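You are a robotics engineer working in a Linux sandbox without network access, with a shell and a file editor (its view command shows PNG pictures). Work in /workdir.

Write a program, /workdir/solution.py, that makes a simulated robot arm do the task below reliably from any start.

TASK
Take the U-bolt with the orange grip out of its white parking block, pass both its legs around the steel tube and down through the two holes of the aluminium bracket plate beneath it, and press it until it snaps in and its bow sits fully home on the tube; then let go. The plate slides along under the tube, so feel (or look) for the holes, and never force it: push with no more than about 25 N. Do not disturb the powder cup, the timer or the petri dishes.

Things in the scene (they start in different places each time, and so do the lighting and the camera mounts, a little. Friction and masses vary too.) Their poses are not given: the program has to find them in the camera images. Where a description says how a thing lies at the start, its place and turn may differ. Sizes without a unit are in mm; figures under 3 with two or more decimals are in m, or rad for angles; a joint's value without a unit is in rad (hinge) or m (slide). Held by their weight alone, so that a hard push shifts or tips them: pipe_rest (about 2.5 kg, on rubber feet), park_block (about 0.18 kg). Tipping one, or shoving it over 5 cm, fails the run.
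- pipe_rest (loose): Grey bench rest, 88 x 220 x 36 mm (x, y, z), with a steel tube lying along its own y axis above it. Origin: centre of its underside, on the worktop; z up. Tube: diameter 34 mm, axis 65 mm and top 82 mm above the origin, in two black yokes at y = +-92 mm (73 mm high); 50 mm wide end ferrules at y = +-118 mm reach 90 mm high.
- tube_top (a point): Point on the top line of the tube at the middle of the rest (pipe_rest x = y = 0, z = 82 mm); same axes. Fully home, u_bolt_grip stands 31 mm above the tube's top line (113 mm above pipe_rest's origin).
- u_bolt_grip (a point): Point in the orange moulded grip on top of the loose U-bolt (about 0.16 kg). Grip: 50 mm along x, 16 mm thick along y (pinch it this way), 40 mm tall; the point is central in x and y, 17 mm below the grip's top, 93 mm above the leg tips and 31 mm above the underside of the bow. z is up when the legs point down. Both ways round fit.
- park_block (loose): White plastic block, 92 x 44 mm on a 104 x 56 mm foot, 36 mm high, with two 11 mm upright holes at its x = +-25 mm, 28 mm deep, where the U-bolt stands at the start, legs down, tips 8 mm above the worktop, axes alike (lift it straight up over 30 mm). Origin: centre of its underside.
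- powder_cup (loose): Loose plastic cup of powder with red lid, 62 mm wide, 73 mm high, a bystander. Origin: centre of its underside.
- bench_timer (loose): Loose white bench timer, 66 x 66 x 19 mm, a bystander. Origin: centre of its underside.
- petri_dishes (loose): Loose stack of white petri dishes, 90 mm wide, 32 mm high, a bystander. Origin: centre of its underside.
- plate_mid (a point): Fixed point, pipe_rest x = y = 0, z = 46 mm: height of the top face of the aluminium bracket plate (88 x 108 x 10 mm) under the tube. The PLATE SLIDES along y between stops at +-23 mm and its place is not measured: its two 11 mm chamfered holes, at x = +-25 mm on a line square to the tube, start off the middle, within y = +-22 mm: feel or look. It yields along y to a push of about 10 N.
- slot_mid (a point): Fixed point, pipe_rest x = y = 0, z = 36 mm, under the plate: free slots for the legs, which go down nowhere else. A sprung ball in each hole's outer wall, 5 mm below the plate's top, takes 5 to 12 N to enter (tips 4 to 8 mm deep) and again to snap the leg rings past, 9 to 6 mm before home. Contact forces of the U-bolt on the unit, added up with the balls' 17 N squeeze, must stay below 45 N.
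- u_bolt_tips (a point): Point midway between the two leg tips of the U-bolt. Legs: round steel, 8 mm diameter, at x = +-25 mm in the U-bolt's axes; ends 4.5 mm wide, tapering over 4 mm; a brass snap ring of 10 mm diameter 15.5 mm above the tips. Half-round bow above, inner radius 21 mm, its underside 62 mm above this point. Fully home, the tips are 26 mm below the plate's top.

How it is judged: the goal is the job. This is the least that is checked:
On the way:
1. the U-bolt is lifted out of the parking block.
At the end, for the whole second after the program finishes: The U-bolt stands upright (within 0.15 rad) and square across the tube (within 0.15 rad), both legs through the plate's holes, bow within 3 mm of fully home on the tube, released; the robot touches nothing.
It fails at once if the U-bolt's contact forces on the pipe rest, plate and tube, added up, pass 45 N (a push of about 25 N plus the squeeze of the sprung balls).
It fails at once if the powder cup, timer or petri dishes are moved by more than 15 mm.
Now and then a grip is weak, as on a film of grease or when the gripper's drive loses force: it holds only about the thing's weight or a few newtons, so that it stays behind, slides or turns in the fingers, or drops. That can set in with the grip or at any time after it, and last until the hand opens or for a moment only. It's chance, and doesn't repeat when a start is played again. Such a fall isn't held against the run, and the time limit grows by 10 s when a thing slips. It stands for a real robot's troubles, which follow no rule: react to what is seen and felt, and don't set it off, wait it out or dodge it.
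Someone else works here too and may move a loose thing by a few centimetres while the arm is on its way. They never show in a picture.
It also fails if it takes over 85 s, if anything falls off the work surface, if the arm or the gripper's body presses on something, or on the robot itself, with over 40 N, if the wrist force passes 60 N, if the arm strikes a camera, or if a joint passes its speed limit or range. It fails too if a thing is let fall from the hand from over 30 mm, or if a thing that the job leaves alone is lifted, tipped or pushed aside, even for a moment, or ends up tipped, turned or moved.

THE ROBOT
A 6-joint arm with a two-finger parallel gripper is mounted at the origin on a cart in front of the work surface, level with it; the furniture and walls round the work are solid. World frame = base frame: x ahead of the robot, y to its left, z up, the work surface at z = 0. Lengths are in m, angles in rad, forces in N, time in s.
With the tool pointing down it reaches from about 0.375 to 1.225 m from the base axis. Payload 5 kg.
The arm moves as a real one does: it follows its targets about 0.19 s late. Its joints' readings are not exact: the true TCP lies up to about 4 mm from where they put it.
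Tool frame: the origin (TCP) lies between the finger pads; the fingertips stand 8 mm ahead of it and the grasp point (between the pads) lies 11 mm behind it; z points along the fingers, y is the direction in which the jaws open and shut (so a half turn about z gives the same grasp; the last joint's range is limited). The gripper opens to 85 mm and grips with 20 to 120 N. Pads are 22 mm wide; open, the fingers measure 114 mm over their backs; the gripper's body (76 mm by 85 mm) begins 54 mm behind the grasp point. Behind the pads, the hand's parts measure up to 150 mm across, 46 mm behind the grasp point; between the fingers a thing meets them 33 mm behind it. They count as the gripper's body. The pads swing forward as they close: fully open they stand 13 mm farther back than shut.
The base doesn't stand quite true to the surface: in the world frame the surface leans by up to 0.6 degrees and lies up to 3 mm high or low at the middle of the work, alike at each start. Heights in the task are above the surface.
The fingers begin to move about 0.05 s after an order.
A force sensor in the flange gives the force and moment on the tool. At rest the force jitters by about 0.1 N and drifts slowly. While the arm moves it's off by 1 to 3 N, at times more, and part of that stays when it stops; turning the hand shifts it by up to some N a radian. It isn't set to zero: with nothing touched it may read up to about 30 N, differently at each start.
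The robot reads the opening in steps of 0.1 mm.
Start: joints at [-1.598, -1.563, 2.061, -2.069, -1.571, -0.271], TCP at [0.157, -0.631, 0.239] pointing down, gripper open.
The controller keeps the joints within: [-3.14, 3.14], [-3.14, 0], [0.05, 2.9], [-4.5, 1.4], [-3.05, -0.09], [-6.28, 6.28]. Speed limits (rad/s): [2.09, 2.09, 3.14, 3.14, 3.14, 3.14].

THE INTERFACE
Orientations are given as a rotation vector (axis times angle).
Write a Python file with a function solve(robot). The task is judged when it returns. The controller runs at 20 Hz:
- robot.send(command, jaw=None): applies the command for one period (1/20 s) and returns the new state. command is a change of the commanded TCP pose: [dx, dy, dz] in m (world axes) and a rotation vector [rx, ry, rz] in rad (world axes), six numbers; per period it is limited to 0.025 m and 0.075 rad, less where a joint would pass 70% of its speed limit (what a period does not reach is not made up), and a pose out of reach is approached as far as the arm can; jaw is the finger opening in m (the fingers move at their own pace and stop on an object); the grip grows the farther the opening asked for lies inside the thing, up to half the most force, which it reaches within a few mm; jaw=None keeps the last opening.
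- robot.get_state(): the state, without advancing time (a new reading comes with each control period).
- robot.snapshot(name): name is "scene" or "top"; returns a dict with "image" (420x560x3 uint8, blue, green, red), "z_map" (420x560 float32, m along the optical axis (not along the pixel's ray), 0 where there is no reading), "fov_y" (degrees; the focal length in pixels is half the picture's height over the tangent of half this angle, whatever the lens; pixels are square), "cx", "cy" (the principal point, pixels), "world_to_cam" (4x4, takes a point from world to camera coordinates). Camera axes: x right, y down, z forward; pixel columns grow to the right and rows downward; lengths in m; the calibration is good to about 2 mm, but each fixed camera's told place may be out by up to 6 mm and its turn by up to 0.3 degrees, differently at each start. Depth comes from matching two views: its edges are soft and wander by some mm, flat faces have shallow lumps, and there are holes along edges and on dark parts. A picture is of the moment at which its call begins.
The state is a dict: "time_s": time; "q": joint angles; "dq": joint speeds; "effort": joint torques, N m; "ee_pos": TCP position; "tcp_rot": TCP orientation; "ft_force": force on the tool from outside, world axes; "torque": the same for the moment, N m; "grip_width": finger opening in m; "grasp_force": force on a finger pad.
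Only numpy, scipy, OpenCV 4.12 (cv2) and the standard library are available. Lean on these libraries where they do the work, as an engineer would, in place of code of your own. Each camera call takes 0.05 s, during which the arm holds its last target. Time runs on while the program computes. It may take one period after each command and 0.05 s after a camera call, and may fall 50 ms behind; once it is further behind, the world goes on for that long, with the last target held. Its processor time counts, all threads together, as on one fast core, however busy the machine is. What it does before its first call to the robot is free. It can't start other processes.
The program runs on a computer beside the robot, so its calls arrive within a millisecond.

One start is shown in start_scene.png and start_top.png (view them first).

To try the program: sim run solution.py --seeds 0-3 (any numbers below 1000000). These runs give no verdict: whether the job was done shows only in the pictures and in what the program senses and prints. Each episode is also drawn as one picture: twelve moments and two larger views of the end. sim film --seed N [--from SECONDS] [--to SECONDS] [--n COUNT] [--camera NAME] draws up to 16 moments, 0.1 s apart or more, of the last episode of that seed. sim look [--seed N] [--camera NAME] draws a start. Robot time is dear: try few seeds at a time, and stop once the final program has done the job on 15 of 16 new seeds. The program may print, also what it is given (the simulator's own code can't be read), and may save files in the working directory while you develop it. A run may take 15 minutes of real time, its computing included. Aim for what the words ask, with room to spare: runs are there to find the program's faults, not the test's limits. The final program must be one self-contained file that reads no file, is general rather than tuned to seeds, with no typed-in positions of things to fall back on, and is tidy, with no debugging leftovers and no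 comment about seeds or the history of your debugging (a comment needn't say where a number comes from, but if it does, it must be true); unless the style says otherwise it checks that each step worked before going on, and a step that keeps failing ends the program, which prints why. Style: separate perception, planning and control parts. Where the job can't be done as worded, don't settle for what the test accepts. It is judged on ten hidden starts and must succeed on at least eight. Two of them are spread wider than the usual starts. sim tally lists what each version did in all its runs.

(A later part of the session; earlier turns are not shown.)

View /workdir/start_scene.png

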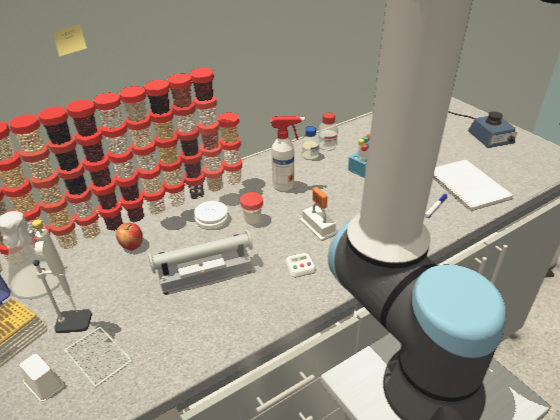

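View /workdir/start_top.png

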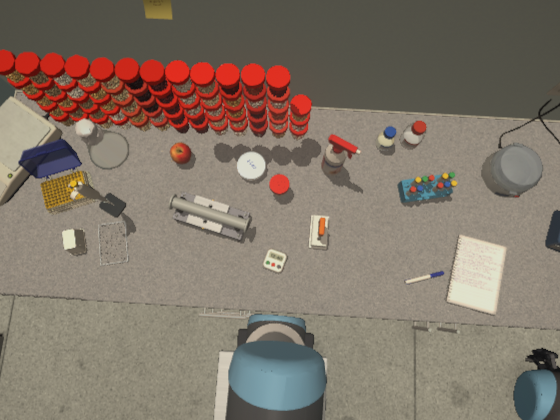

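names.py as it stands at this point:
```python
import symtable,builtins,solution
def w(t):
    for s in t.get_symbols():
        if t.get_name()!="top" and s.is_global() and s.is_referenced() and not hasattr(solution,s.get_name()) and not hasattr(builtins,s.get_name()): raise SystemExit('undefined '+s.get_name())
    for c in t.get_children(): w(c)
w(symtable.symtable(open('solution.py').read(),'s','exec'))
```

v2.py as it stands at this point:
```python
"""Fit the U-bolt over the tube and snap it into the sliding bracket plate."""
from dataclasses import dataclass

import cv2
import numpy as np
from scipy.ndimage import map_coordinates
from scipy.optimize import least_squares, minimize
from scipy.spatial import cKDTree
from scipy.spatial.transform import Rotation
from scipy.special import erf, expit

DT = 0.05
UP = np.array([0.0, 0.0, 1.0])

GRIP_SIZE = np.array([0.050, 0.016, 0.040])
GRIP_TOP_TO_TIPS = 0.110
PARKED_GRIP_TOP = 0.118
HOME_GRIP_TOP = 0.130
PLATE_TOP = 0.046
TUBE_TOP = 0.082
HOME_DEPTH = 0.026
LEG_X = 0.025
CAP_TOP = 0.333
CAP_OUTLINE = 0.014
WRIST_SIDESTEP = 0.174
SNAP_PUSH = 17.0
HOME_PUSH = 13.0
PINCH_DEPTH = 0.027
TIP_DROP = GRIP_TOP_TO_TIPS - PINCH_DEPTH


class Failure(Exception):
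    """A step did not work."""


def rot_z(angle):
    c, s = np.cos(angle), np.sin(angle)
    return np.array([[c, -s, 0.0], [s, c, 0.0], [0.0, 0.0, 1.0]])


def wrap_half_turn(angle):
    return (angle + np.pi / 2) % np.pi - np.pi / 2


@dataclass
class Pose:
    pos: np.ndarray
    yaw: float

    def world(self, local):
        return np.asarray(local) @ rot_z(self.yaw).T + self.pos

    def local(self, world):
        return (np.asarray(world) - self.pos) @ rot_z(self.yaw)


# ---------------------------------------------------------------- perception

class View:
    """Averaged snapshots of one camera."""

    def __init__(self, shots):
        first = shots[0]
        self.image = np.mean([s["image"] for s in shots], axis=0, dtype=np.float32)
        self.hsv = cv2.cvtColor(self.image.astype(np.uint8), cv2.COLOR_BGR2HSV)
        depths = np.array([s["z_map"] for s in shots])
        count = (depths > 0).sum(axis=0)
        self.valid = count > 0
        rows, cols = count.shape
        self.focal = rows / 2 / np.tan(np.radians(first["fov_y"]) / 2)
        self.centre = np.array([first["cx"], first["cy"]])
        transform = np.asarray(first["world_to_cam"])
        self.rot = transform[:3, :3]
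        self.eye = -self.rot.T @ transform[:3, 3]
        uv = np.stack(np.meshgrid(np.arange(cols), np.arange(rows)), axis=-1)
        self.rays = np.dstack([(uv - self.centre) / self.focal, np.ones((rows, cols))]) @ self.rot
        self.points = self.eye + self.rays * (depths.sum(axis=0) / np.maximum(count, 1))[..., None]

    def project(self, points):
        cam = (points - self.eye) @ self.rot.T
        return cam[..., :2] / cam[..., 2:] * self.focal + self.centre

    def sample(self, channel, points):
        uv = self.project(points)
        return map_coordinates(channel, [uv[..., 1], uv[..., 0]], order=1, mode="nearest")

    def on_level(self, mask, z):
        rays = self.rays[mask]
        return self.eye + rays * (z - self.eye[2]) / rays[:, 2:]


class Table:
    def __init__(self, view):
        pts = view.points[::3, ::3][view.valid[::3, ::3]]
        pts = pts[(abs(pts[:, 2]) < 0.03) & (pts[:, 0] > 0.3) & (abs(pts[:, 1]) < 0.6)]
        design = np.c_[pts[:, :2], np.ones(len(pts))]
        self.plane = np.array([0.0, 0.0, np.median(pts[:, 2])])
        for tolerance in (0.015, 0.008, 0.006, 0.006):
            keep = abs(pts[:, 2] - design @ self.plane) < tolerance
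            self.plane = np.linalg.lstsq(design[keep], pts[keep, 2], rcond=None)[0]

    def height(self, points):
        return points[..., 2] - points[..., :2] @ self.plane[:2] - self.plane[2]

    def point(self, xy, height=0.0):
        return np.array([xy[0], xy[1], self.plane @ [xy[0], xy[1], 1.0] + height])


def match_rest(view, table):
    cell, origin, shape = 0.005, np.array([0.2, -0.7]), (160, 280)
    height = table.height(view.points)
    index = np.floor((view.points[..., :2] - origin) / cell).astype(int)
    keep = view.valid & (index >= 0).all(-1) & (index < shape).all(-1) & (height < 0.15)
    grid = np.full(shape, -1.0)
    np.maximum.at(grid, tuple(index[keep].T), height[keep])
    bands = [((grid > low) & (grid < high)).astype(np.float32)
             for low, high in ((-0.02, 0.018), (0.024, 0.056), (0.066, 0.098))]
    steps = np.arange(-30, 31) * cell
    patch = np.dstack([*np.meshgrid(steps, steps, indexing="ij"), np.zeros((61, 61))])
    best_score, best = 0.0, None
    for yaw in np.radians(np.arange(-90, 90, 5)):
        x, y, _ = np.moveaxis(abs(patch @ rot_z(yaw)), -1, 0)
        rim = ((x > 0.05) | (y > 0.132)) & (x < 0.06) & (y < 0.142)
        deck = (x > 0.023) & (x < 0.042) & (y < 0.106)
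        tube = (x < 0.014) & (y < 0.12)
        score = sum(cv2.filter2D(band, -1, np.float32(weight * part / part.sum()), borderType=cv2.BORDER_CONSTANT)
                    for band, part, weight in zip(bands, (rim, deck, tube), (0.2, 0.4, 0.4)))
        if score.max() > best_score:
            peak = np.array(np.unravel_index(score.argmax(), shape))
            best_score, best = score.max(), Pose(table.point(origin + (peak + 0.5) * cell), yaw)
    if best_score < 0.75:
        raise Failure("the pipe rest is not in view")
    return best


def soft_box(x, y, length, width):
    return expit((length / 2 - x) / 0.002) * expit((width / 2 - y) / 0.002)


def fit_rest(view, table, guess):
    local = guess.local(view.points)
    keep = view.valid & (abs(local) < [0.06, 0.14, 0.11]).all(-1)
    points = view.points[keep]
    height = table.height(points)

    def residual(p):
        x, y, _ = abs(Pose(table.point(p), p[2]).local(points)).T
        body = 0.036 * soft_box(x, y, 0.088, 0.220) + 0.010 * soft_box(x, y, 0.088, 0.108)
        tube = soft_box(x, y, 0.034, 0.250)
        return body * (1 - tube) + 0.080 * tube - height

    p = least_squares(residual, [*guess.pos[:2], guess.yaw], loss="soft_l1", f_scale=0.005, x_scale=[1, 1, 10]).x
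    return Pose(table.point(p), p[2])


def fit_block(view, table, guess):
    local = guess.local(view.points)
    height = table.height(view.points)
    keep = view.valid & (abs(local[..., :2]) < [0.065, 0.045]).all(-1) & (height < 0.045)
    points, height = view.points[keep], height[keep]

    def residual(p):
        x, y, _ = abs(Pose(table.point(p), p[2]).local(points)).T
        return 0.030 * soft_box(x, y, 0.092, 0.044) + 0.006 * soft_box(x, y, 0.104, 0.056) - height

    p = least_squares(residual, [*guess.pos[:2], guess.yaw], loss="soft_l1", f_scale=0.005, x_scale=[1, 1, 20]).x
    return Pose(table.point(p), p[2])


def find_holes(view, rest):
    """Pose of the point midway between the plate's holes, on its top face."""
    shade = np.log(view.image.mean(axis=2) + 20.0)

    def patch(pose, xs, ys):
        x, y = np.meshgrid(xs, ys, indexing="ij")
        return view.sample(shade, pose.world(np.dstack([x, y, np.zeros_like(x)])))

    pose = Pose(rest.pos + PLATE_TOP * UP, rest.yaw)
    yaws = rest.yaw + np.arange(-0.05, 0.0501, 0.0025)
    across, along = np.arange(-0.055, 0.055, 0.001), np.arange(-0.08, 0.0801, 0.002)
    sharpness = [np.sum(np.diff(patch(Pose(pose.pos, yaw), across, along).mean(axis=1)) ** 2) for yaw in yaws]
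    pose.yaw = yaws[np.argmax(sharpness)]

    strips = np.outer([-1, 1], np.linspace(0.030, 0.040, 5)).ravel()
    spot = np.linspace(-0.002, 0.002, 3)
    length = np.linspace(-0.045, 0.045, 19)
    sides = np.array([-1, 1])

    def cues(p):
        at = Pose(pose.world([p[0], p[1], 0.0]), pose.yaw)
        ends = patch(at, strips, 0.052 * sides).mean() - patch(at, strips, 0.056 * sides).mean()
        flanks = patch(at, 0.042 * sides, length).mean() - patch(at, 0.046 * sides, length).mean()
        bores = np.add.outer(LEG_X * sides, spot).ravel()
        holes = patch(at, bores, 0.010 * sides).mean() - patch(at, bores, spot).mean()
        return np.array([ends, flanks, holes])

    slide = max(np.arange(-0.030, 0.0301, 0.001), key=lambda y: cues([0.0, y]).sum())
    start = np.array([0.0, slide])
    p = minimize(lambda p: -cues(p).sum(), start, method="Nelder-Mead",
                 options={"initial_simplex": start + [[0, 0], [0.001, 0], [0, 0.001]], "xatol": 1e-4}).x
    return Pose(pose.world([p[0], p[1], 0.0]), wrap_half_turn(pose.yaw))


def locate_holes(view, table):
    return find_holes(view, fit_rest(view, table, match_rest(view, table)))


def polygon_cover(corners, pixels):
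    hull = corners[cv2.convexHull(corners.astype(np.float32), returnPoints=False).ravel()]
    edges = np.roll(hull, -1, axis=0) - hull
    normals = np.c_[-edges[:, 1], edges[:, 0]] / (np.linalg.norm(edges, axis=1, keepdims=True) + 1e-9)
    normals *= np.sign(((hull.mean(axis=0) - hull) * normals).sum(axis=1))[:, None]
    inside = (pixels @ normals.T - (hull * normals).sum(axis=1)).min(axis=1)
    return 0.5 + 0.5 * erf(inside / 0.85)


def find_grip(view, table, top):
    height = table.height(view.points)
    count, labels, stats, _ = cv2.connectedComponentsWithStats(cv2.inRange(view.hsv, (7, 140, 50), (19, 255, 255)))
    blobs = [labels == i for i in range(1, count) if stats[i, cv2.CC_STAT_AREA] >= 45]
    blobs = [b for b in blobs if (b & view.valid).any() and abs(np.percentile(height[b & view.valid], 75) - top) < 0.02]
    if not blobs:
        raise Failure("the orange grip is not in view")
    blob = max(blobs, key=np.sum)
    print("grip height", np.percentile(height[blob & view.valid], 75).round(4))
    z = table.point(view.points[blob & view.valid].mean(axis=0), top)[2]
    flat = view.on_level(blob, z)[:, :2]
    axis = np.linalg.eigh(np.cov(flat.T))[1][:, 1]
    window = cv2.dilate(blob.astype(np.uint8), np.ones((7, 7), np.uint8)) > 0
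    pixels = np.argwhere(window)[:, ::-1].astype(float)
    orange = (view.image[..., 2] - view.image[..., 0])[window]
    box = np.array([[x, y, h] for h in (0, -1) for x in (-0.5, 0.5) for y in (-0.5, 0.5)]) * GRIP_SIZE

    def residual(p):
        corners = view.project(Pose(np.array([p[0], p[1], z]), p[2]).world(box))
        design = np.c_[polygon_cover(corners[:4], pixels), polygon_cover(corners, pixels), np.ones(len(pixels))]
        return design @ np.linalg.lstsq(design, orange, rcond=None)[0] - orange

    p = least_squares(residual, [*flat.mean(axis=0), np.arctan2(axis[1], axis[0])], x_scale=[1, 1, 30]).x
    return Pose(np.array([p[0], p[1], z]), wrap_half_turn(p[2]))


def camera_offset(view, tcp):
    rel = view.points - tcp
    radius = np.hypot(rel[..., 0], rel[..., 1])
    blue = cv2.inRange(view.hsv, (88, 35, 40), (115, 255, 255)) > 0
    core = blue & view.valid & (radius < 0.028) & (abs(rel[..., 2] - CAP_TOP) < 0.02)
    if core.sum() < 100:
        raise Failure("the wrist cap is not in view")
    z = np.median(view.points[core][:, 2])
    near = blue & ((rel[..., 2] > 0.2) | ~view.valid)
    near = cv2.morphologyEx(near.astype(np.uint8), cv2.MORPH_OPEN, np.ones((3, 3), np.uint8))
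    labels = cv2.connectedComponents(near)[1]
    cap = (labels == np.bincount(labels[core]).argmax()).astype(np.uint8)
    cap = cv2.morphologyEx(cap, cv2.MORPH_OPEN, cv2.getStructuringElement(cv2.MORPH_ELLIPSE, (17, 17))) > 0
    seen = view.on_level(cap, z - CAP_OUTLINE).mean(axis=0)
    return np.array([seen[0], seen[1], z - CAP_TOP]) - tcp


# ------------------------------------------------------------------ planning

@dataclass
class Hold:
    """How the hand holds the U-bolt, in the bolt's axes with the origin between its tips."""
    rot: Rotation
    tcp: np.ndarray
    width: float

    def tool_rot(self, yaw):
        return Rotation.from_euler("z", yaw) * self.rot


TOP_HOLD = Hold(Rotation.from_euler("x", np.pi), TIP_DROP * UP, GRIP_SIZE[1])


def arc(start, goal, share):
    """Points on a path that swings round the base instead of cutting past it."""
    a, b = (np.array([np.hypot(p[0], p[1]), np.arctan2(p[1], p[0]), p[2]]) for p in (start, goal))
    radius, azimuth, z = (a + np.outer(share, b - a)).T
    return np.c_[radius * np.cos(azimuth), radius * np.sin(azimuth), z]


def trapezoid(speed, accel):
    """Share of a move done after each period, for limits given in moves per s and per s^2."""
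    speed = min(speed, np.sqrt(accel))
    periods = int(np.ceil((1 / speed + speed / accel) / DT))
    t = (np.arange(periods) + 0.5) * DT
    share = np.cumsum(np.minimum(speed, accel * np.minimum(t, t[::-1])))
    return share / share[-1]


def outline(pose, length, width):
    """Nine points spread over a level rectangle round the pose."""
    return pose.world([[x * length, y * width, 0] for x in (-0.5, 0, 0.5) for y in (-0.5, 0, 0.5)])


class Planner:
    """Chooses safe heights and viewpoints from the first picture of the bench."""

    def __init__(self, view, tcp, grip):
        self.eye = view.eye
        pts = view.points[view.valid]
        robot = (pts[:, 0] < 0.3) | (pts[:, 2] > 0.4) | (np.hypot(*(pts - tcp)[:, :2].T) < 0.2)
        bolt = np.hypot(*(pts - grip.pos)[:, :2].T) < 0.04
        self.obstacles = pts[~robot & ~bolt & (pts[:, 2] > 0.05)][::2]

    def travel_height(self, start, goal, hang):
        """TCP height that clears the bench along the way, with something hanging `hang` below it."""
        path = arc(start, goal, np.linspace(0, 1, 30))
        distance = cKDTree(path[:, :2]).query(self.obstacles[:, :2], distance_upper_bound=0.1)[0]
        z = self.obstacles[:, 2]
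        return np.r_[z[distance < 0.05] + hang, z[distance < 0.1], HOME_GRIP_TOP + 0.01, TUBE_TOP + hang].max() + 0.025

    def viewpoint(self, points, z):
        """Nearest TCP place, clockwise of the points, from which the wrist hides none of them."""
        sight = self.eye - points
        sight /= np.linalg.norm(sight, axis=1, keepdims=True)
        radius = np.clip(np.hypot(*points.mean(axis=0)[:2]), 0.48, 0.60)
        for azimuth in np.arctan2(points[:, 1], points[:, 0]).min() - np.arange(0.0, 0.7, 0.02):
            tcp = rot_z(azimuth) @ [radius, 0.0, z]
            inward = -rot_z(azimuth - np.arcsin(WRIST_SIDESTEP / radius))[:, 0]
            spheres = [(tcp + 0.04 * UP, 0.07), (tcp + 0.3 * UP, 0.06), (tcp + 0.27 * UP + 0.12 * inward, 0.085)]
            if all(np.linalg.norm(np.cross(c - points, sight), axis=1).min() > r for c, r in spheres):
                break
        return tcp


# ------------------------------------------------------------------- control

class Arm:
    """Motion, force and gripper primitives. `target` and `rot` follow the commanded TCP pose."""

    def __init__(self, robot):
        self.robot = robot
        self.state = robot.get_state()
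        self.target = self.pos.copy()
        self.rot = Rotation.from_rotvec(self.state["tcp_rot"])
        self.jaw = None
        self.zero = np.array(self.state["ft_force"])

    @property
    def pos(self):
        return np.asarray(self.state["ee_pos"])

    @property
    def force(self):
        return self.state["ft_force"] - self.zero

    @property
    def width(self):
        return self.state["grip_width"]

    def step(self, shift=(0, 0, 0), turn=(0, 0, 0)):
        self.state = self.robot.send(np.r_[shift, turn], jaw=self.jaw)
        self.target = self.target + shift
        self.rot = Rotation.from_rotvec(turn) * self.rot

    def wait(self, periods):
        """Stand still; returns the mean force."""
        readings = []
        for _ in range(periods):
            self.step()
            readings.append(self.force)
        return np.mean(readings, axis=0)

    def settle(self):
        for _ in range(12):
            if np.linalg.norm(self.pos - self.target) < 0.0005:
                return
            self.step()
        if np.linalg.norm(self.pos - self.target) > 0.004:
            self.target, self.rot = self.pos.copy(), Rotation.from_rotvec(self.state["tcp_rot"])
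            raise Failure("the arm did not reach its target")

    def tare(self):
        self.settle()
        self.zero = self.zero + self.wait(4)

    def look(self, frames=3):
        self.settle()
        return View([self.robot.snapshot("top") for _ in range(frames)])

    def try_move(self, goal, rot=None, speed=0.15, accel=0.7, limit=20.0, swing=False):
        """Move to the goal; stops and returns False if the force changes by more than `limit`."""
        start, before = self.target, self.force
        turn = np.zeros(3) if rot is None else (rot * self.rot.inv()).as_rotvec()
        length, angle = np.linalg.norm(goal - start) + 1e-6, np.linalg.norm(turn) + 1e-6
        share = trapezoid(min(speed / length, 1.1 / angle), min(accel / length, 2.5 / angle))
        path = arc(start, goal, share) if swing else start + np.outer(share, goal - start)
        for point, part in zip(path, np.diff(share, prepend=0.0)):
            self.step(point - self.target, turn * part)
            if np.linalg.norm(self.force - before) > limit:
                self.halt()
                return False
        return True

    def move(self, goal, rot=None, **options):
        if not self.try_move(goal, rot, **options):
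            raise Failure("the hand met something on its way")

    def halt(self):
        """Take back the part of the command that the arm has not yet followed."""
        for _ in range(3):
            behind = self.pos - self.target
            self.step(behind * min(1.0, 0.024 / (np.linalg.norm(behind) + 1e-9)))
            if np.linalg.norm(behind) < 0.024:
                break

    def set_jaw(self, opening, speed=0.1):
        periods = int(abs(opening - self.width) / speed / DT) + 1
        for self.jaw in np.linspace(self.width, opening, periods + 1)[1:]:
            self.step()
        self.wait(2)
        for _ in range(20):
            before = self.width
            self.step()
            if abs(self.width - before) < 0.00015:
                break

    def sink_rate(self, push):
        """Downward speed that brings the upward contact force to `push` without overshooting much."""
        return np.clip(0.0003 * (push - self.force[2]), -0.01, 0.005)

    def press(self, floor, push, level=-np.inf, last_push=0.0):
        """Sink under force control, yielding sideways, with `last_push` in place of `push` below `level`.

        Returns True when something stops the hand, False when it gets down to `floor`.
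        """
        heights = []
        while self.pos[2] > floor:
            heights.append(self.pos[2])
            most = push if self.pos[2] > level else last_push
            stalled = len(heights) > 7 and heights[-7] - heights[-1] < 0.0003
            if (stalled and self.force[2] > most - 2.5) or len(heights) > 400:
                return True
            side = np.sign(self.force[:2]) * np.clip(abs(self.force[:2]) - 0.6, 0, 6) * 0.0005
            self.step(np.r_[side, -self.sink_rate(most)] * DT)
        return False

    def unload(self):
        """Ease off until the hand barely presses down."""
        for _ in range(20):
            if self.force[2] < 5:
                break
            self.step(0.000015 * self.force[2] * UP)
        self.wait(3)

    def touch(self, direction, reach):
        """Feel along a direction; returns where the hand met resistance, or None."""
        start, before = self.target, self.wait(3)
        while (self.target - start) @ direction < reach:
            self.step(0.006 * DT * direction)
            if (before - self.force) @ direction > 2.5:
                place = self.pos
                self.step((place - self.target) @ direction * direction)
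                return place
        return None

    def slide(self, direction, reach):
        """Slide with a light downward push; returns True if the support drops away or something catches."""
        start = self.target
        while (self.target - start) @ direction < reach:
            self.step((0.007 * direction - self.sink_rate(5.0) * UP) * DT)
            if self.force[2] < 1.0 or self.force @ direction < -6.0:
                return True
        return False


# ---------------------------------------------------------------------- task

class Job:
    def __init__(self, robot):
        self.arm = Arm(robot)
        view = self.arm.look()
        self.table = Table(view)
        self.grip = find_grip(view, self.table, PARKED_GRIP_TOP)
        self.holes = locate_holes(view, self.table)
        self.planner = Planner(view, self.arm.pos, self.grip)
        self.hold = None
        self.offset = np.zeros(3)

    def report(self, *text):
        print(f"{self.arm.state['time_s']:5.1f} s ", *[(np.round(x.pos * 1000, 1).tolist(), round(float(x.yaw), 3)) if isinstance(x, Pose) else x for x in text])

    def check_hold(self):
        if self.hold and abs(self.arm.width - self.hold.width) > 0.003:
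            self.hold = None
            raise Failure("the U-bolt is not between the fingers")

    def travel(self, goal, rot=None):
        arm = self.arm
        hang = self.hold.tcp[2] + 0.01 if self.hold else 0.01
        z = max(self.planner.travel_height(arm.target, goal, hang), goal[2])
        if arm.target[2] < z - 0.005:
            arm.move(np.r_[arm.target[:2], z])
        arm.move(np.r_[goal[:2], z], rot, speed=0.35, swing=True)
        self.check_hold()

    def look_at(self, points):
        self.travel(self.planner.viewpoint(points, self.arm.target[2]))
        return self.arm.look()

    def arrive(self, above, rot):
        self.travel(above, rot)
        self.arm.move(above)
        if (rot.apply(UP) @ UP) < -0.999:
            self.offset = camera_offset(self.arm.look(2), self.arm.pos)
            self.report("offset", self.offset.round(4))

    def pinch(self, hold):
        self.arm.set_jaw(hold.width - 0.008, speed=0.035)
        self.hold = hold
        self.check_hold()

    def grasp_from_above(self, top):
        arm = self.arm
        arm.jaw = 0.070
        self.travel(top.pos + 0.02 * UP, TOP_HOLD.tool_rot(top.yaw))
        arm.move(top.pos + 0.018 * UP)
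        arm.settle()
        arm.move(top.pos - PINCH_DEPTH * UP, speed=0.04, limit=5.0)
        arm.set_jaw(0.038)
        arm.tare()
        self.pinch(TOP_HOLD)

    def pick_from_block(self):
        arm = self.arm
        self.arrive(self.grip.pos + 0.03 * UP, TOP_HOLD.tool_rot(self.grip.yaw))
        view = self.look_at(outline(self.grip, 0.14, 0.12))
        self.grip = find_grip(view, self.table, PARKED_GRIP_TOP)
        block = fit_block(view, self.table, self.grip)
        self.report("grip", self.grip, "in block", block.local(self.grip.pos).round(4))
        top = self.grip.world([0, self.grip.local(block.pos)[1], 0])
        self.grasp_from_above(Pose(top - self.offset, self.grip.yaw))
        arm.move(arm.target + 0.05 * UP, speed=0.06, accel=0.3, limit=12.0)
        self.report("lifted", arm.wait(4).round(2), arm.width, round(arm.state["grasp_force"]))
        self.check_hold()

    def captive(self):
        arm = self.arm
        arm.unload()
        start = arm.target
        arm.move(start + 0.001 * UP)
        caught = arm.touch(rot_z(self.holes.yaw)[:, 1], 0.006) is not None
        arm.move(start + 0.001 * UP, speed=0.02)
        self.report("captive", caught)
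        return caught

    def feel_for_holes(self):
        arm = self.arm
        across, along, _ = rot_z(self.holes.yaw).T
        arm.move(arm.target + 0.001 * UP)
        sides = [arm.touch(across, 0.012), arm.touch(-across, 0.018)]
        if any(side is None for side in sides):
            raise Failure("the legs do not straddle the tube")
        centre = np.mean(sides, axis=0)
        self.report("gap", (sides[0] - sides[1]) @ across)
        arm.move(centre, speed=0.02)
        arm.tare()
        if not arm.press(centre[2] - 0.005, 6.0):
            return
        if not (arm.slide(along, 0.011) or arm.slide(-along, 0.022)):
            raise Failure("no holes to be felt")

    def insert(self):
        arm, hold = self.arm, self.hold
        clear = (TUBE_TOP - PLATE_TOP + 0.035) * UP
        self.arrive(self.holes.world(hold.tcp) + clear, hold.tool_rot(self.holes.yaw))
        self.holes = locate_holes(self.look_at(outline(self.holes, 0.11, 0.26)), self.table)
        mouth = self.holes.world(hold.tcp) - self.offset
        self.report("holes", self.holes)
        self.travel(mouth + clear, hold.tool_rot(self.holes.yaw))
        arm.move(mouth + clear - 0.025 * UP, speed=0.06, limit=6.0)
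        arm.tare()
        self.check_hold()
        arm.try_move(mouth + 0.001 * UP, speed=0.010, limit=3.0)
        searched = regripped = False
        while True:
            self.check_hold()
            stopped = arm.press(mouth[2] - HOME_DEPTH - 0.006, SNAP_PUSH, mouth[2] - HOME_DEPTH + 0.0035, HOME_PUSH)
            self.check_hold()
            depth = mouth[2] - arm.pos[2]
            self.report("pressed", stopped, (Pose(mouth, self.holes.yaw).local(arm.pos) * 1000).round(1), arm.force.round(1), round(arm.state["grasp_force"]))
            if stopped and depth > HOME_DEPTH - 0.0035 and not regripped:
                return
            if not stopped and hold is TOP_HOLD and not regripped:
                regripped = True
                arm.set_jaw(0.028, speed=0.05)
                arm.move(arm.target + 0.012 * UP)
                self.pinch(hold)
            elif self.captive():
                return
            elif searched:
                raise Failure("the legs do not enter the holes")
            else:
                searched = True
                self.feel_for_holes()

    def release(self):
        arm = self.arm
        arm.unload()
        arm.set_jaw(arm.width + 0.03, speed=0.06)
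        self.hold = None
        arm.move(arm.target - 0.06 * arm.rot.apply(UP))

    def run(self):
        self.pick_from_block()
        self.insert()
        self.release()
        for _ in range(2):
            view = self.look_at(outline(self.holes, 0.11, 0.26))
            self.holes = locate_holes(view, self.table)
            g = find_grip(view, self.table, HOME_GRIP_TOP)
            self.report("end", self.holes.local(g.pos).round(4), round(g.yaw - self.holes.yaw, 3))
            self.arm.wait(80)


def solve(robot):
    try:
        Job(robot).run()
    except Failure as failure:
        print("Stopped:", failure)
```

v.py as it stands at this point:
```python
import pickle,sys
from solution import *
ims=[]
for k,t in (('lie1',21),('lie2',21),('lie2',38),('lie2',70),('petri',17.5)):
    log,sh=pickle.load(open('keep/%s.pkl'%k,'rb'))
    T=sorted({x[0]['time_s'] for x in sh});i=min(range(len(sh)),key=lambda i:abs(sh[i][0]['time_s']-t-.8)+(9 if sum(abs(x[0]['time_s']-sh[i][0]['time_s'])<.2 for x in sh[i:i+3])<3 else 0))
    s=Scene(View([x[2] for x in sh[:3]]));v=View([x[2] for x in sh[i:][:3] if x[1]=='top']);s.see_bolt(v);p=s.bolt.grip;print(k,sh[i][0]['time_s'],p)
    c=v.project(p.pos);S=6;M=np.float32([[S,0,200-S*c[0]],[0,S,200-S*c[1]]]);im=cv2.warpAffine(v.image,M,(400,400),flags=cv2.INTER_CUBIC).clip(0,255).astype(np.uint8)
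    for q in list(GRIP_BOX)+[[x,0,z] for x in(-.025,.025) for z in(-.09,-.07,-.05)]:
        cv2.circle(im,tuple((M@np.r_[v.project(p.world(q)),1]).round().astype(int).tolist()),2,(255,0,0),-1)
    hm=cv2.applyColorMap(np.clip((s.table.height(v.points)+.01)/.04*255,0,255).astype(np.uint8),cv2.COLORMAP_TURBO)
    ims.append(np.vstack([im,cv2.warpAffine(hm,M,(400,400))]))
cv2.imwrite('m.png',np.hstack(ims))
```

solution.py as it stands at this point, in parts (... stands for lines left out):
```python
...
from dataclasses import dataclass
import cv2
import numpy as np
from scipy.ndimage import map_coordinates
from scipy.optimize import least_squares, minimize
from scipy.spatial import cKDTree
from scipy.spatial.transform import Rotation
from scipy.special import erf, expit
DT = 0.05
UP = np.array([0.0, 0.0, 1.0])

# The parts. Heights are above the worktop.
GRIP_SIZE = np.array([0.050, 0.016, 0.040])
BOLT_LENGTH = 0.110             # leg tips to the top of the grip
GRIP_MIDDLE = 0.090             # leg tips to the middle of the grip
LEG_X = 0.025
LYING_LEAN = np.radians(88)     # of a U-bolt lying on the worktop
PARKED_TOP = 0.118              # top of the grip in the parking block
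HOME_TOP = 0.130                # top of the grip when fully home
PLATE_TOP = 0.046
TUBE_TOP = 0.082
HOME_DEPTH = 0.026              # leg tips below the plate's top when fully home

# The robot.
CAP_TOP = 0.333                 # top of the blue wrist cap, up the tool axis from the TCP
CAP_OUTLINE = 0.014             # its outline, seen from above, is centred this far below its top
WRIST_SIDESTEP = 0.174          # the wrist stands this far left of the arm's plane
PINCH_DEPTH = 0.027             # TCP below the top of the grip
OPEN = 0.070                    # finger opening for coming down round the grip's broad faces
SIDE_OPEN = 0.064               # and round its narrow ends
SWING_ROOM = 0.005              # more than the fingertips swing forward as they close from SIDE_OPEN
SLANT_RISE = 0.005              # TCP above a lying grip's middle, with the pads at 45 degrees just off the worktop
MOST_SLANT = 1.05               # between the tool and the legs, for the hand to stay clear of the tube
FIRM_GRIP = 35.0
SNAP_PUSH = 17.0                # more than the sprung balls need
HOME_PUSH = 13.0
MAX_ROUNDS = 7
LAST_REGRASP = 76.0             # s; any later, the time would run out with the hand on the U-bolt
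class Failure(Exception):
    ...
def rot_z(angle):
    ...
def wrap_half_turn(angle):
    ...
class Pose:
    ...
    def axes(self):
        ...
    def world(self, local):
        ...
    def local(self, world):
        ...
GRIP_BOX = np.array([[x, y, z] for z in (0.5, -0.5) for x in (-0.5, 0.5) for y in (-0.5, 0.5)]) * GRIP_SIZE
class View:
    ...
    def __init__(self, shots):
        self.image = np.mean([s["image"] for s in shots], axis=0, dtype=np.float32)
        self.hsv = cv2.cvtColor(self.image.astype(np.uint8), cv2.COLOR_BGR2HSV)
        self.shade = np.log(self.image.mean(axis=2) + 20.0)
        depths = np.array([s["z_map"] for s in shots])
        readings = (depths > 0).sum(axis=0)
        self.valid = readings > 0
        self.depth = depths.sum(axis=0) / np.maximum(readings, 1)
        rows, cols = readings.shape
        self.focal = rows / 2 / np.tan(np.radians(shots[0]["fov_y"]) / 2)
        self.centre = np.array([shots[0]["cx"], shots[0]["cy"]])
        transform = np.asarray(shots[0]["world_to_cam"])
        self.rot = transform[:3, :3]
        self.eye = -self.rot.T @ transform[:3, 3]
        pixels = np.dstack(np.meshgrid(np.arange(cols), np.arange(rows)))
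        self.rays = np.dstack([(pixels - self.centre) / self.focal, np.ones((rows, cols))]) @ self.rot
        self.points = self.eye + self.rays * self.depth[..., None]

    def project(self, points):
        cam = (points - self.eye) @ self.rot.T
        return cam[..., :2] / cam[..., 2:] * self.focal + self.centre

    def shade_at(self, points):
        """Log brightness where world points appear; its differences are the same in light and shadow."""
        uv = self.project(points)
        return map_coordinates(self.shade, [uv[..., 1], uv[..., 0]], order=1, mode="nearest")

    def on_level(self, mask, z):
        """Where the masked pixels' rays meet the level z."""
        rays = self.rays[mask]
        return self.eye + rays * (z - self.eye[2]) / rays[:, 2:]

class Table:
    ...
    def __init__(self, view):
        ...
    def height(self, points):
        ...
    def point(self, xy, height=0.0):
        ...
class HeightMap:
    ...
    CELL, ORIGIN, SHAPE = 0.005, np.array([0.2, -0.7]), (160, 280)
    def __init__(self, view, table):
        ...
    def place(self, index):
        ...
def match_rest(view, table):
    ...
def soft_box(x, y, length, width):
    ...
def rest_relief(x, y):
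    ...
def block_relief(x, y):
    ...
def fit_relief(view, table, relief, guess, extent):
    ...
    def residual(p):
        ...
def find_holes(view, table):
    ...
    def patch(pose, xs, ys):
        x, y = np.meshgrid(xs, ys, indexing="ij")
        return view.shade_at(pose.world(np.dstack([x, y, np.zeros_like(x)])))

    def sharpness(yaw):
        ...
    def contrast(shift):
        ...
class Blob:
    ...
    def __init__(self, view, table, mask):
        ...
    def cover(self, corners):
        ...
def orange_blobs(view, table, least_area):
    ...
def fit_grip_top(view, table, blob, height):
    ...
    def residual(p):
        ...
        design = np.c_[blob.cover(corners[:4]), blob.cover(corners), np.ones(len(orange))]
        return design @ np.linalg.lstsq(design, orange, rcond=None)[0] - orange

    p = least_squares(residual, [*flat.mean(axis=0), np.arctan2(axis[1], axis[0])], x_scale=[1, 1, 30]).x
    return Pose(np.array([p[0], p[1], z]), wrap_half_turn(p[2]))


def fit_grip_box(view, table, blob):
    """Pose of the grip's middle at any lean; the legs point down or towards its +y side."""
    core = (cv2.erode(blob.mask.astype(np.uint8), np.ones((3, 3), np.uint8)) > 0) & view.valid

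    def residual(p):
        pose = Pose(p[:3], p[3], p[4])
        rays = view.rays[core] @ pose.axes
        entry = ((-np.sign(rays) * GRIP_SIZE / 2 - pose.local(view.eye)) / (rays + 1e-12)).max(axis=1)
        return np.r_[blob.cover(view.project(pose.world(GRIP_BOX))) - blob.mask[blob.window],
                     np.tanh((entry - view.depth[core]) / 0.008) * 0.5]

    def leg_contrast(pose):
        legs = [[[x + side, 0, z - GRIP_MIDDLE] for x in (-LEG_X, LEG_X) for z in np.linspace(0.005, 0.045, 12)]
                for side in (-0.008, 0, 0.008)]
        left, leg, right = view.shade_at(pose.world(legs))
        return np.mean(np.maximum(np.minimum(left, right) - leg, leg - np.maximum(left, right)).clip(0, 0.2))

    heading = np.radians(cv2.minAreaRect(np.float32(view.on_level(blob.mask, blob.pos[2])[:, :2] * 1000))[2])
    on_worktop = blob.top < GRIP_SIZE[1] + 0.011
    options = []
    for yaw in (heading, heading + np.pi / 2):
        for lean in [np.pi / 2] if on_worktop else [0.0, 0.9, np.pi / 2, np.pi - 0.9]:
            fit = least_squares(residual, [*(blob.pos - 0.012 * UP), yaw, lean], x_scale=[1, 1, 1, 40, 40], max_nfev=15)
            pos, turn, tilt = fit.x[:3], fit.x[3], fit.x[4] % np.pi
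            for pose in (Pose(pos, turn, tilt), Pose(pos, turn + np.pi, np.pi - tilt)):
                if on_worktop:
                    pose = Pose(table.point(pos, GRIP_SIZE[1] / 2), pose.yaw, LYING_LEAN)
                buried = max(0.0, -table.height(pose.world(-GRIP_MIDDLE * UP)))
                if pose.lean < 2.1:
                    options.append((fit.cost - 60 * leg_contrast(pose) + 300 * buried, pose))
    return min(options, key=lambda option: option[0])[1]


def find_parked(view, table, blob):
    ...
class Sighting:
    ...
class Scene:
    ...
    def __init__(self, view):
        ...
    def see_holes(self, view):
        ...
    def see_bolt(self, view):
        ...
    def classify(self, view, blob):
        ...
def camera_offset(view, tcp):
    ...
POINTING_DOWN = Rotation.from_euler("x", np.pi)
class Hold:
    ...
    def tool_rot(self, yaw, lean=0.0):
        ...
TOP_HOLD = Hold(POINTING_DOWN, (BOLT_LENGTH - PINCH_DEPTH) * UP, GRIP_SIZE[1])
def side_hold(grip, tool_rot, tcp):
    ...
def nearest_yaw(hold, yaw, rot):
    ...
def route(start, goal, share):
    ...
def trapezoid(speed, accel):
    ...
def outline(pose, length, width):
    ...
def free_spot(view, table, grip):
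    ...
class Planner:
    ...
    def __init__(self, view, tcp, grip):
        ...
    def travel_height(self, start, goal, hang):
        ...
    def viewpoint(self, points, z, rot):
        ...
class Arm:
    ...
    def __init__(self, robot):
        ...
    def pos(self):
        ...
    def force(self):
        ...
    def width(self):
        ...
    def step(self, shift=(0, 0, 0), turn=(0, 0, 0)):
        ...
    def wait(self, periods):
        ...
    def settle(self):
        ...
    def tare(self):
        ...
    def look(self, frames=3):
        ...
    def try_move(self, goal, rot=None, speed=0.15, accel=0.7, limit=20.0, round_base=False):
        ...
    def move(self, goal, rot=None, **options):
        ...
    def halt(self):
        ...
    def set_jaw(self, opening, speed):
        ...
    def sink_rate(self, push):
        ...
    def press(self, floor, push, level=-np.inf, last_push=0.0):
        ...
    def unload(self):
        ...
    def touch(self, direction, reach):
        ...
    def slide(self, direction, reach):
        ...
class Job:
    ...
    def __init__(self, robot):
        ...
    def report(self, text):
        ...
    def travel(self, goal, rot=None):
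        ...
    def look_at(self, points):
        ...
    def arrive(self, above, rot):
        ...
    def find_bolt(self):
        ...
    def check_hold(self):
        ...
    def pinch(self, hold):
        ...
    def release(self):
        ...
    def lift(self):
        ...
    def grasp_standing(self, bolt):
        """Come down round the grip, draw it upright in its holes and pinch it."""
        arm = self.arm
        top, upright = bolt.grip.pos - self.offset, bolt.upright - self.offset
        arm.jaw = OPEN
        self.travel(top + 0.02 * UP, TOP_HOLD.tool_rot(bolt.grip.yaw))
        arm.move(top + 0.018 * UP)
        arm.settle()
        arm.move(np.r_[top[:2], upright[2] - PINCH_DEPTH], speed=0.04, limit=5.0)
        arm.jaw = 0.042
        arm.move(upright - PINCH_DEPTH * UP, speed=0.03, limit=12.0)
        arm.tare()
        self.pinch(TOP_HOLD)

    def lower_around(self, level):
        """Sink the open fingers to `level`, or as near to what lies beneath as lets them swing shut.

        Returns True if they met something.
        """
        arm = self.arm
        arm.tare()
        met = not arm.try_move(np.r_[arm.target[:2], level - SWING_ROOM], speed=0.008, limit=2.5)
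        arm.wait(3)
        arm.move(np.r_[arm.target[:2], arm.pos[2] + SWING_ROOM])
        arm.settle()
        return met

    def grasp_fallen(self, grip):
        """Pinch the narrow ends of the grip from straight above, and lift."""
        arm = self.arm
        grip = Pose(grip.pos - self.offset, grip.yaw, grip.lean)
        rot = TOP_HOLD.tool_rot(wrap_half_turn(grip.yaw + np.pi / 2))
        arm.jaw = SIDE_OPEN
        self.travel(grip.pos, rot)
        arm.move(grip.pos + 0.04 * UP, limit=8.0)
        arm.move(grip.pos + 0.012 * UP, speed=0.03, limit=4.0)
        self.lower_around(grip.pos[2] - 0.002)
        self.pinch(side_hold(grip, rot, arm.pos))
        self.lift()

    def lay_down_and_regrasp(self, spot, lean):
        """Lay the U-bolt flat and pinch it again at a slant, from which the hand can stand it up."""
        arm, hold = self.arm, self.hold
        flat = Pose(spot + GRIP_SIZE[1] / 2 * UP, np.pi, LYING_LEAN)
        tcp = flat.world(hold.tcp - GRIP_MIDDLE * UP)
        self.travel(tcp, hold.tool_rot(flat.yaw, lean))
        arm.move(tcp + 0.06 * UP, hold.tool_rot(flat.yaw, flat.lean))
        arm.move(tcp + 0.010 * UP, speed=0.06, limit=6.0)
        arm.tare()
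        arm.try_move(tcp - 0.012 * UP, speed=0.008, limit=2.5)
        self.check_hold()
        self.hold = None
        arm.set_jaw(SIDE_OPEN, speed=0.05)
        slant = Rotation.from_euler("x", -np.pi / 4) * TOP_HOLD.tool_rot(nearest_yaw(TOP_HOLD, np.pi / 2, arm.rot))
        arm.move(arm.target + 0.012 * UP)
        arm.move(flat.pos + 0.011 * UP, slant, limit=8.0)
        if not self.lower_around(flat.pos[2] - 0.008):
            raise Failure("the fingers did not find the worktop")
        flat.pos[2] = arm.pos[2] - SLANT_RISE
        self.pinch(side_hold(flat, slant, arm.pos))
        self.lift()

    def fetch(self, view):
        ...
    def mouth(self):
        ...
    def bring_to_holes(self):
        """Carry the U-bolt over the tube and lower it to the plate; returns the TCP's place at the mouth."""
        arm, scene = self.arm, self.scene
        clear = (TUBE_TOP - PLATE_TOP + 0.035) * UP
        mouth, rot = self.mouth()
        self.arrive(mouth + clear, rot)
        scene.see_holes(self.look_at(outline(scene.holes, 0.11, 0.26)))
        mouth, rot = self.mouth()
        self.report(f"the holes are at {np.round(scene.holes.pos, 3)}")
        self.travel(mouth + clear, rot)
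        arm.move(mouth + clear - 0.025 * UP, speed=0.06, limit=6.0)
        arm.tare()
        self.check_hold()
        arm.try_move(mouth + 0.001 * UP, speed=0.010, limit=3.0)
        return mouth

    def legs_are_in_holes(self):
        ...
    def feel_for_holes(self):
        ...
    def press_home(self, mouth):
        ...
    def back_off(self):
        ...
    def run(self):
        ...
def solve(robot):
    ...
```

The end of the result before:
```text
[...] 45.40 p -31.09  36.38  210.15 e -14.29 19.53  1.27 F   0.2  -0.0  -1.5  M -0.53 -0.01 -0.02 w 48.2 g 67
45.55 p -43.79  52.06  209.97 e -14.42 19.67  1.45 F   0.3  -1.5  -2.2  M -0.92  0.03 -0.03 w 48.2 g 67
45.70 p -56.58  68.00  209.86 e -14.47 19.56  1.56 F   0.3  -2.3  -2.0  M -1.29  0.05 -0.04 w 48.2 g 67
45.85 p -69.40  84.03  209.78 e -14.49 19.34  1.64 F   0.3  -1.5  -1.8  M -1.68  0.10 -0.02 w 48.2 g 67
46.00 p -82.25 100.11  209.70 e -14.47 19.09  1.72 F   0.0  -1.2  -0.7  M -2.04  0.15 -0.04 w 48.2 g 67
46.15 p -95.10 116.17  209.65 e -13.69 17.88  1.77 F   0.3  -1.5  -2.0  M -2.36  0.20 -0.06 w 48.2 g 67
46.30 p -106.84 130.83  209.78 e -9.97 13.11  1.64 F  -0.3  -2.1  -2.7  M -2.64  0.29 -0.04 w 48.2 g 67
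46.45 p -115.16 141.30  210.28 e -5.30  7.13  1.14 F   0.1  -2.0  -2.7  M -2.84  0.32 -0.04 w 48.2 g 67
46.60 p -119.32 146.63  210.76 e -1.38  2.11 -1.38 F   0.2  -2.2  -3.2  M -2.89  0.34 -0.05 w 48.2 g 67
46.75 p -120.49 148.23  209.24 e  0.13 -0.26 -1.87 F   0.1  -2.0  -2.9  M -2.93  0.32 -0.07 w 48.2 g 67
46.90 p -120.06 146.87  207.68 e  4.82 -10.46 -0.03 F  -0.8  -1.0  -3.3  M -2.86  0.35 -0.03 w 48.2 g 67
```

```bash
cd /workdir; cp data/r_55152.pkl keep/lie3.pkl; cp data/r_91765.pkl keep/lie4.pkl; cp data/r_20087.pkl keep/lie5.pkl; python3 - <<'E'
s=open('solution.py').read()
def rp(a,b):
    global s
    assert s.count(a)==1,(s.count(a),a)
    s=s.replace(a,b)
rp('''    def shade_at(self, points):
        """Log brightness where world points appear; its differences are the same in light and shadow."""
        uv = self.project(points)
        return map_coordinates(self.shade, [uv[..., 1], uv[..., 0]], order=1, mode="nearest")
''','''    def sample(self, channel, points):
        """Values of a per-pixel array where the world points appear."""
        uv = self.project(points)
        return map_coordinates(channel, [uv[..., 1], uv[..., 0]], order=1, mode="nearest")
''')
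rp("view.shade_at(pose.world(np.dstack","view.sample(view.shade, pose.world(np.dstack")
rp("        self.shade = np.log(self.image.mean(axis=2) + 20.0)\n","        self.shade = np.log(self.image.mean(axis=2) + 20.0)     # its differences are alike in light and shadow\n")
a=s.index("    def leg_contrast");b=s.index("    heading = np.radians(cv2.minArea")
s=s[:a]+s[b:]
rp('''def fit_grip_box(view''','''def steel_evidence(view, grip):
    """How much the bow and legs that go with this grip pose stand out as a ridge, in depth and in brightness."""
    angles = np.linspace(0.2, 1.0, 5)
    outward = np.vstack([np.c_[np.cos(angles), 0 * angles, np.sin(angles)], np.tile([1.0, 0, 0], (8, 1))])
    spine = np.outer(np.r_[np.full(5, BOW_CENTRE), np.linspace(0.008, BOW_CENTRE, 8)] - GRIP_MIDDLE, UP)
    outward, spine = np.vstack([outward, outward * [-1, 1, 1]]), np.vstack([spine, spine])
    lines = grip.world([spine + outward * (LEG_X + aside) for aside in (-0.010, 0.0, 0.010)])
    inner, steel, outer = view.sample(np.where(view.valid, view.depth, np.nan), lines)
    raised = np.nan_to_num(np.minimum(inner, outer) - steel).clip(-0.002, 0.006) / 0.006
    inner, steel, outer = view.sample(view.shade, lines)
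    contrast = np.maximum(np.minimum(inner, outer) - steel, steel - np.maximum(inner, outer)).clip(0, 0.1) / 0.1
    return raised.mean() + 0.5 * contrast.mean()


def fit_grip_box(view''')
rp("60 * leg_contrast(pose)","12 * steel_evidence(view, pose)")
rp("LEG_X = 0.025\n","LEG_X = 0.025\nBOW_CENTRE = 0.041              # leg tips to the centre of the bow's curve\n")
rp('''        arm.settle()
        arm.move(np.r_[top[:2], upright[2] - PINCH_DEPTH], speed=0.04, limit=5.0)
''','''        arm.move(top + 0.005 * UP, speed=0.05, limit=5.0)
        arm.move(top - 0.005 * UP, speed=0.012, limit=4.0)      # a finger would land on a misplaced grip here
        arm.move(np.r_[top[:2], upright[2] - PINCH_DEPTH], speed=0.04, limit=5.0)
''')
rp('''        arm.tare()
        met = not arm.try_move(np.r_[arm.target[:2], level - SWING_ROOM], speed=0.008, limit=2.5)
''','''        arm.tare()
        met = not (arm.try_move(np.r_[arm.target[:2], level], speed=0.010, limit=2.5)
                   and arm.try_move(np.r_[arm.target[:2], level - SWING_ROOM - extra], speed=0.0035, limit=2.5))
''')
rp('''    def lower_around(self, level):
        """Sink the open fingers to `level`, or as near to what lies beneath as lets them swing shut.

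        Returns True if they met something.
''','''    def lower_around(self, level, extra=0.0):
        """Sink the open fingers to `level`, or as near to what lies beneath as lets them swing shut.

        They feel `extra` farther down for it. Returns True if they met something.
''')
rp('''        arm.move(grip.pos + 0.04 * UP, limit=8.0)
        arm.move(grip.pos + 0.012 * UP, speed=0.03, limit=4.0)
        self.lower_around(grip.pos[2] - 0.002)
''','''        arm.move(grip.pos + 0.045 * UP, limit=8.0)
        arm.move(grip.pos + 0.016 * UP, speed=0.03, limit=4.0)
        self.lower_around(grip.pos[2])
''')
rp("self.lower_around(flat.pos[2] - 0.008)","self.lower_around(flat.pos[2] + SLANT_RISE, extra=0.008)")
rp("arm.move(mouth + clear - 0.025 * UP, speed=0.06","arm.move(mouth + clear - 0.025 * UP, speed=0.04")
open('solution.py','w').write(s)
E
cat > v.py <<'E'
import pickle,sys
import solution as S
from solution import *
ims=[]
for k,t in (('lie1',21),('lie2',21),('lie2',70),('petri',17.5),('lie3',18),('lie4',16.5),('lie5',17),('lean2',19)):
    log,sh=pickle.load(open('keep/%s.pkl'%k,'rb'))
    i=min(range(len(sh)),key=lambda i:abs(sh[i][0]['time_s']-t-.8)+(9 if sum(abs(x[0]['time_s']-sh[i][0]['time_s'])<.2 for x in sh[i:i+3])<3 else 0))
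    s=Scene(View([x[2] for x in sh[:3]]));v=View([x[2] for x in sh[i:][:3] if x[1]=='top']);s.see_bolt(v);p=s.bolt.grip
    print(k,p.pos.round(3),round(np.degrees(p.yaw)),round(np.degrees(p.lean)),[round(steel_evidence(v,Pose(p.pos,p.yaw+a*np.pi/2,p.lean)),2) for a in range(4)])
    c=v.project(p.pos);S=5;M=np.float32([[S,0,200-S*c[0]],[0,S,200-S*c[1]]]);im=cv2.warpAffine(v.image,M,(400,400),flags=cv2.INTER_CUBIC).clip(0,255).astype(np.uint8)
    for q in list(GRIP_BOX)+[[x,0,z] for x in(-.025,.025) for z in(-.09,-.07,-.05)]:
        cv2.circle(im,tuple((M@np.r_[v.project(p.world(q)),1]).round().astype(int).tolist()),2,(255,0,0),-1)
    ims.append(im)
cv2.imwrite('m.png',np.vstack([np.hstack(ims[:4]),np.hstack(ims[4:])]))
E
python3 names.py && python3 v.py
```

View /workdir/m.png

```text
lie1 [0.579 0.037 0.007] 175 88 [np.float64(0.9), np.float64(-0.18), np.float64(-0.12), np.float64(-0.03)]
lie2 [0.504 0.05  0.007] 199 88 [np.float64(0.84), np.float64(-0.08), np.float64(-0.21), np.float64(-0.04)]
lie2 [0.583 0.139 0.007] 180 88 [np.float64(0.42), np.float64(-0.07), np.float64(-0.06), np.float64(-0.1)]
petri [0.743 0.093 0.039] 151 78 [np.float64(1.01), np.float64(-0.17), np.float64(-0.2), np.float64(-0.08)]
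lie3 [0.504 0.142 0.007] 192 88 [np.float64(0.77), np.float64(-0.12), np.float64(-0.01), np.float64(-0.08)]
lie4 [ 0.58  -0.06   0.012] 13 88 [np.float64(1.07), np.float64(-0.02), np.float64(0.07), np.float64(-0.11)]
lie5 [0.566 0.01  0.007] 164 88 [np.float64(0.72), np.float64(-0.05), np.float64(-0.16), np.float64(-0.1)]
lean2 [0.469 0.267 0.112] 348 11 [np.float64(0.03), np.float64(-0.09), np.float64(0.06), np.float64(0.27)]
```

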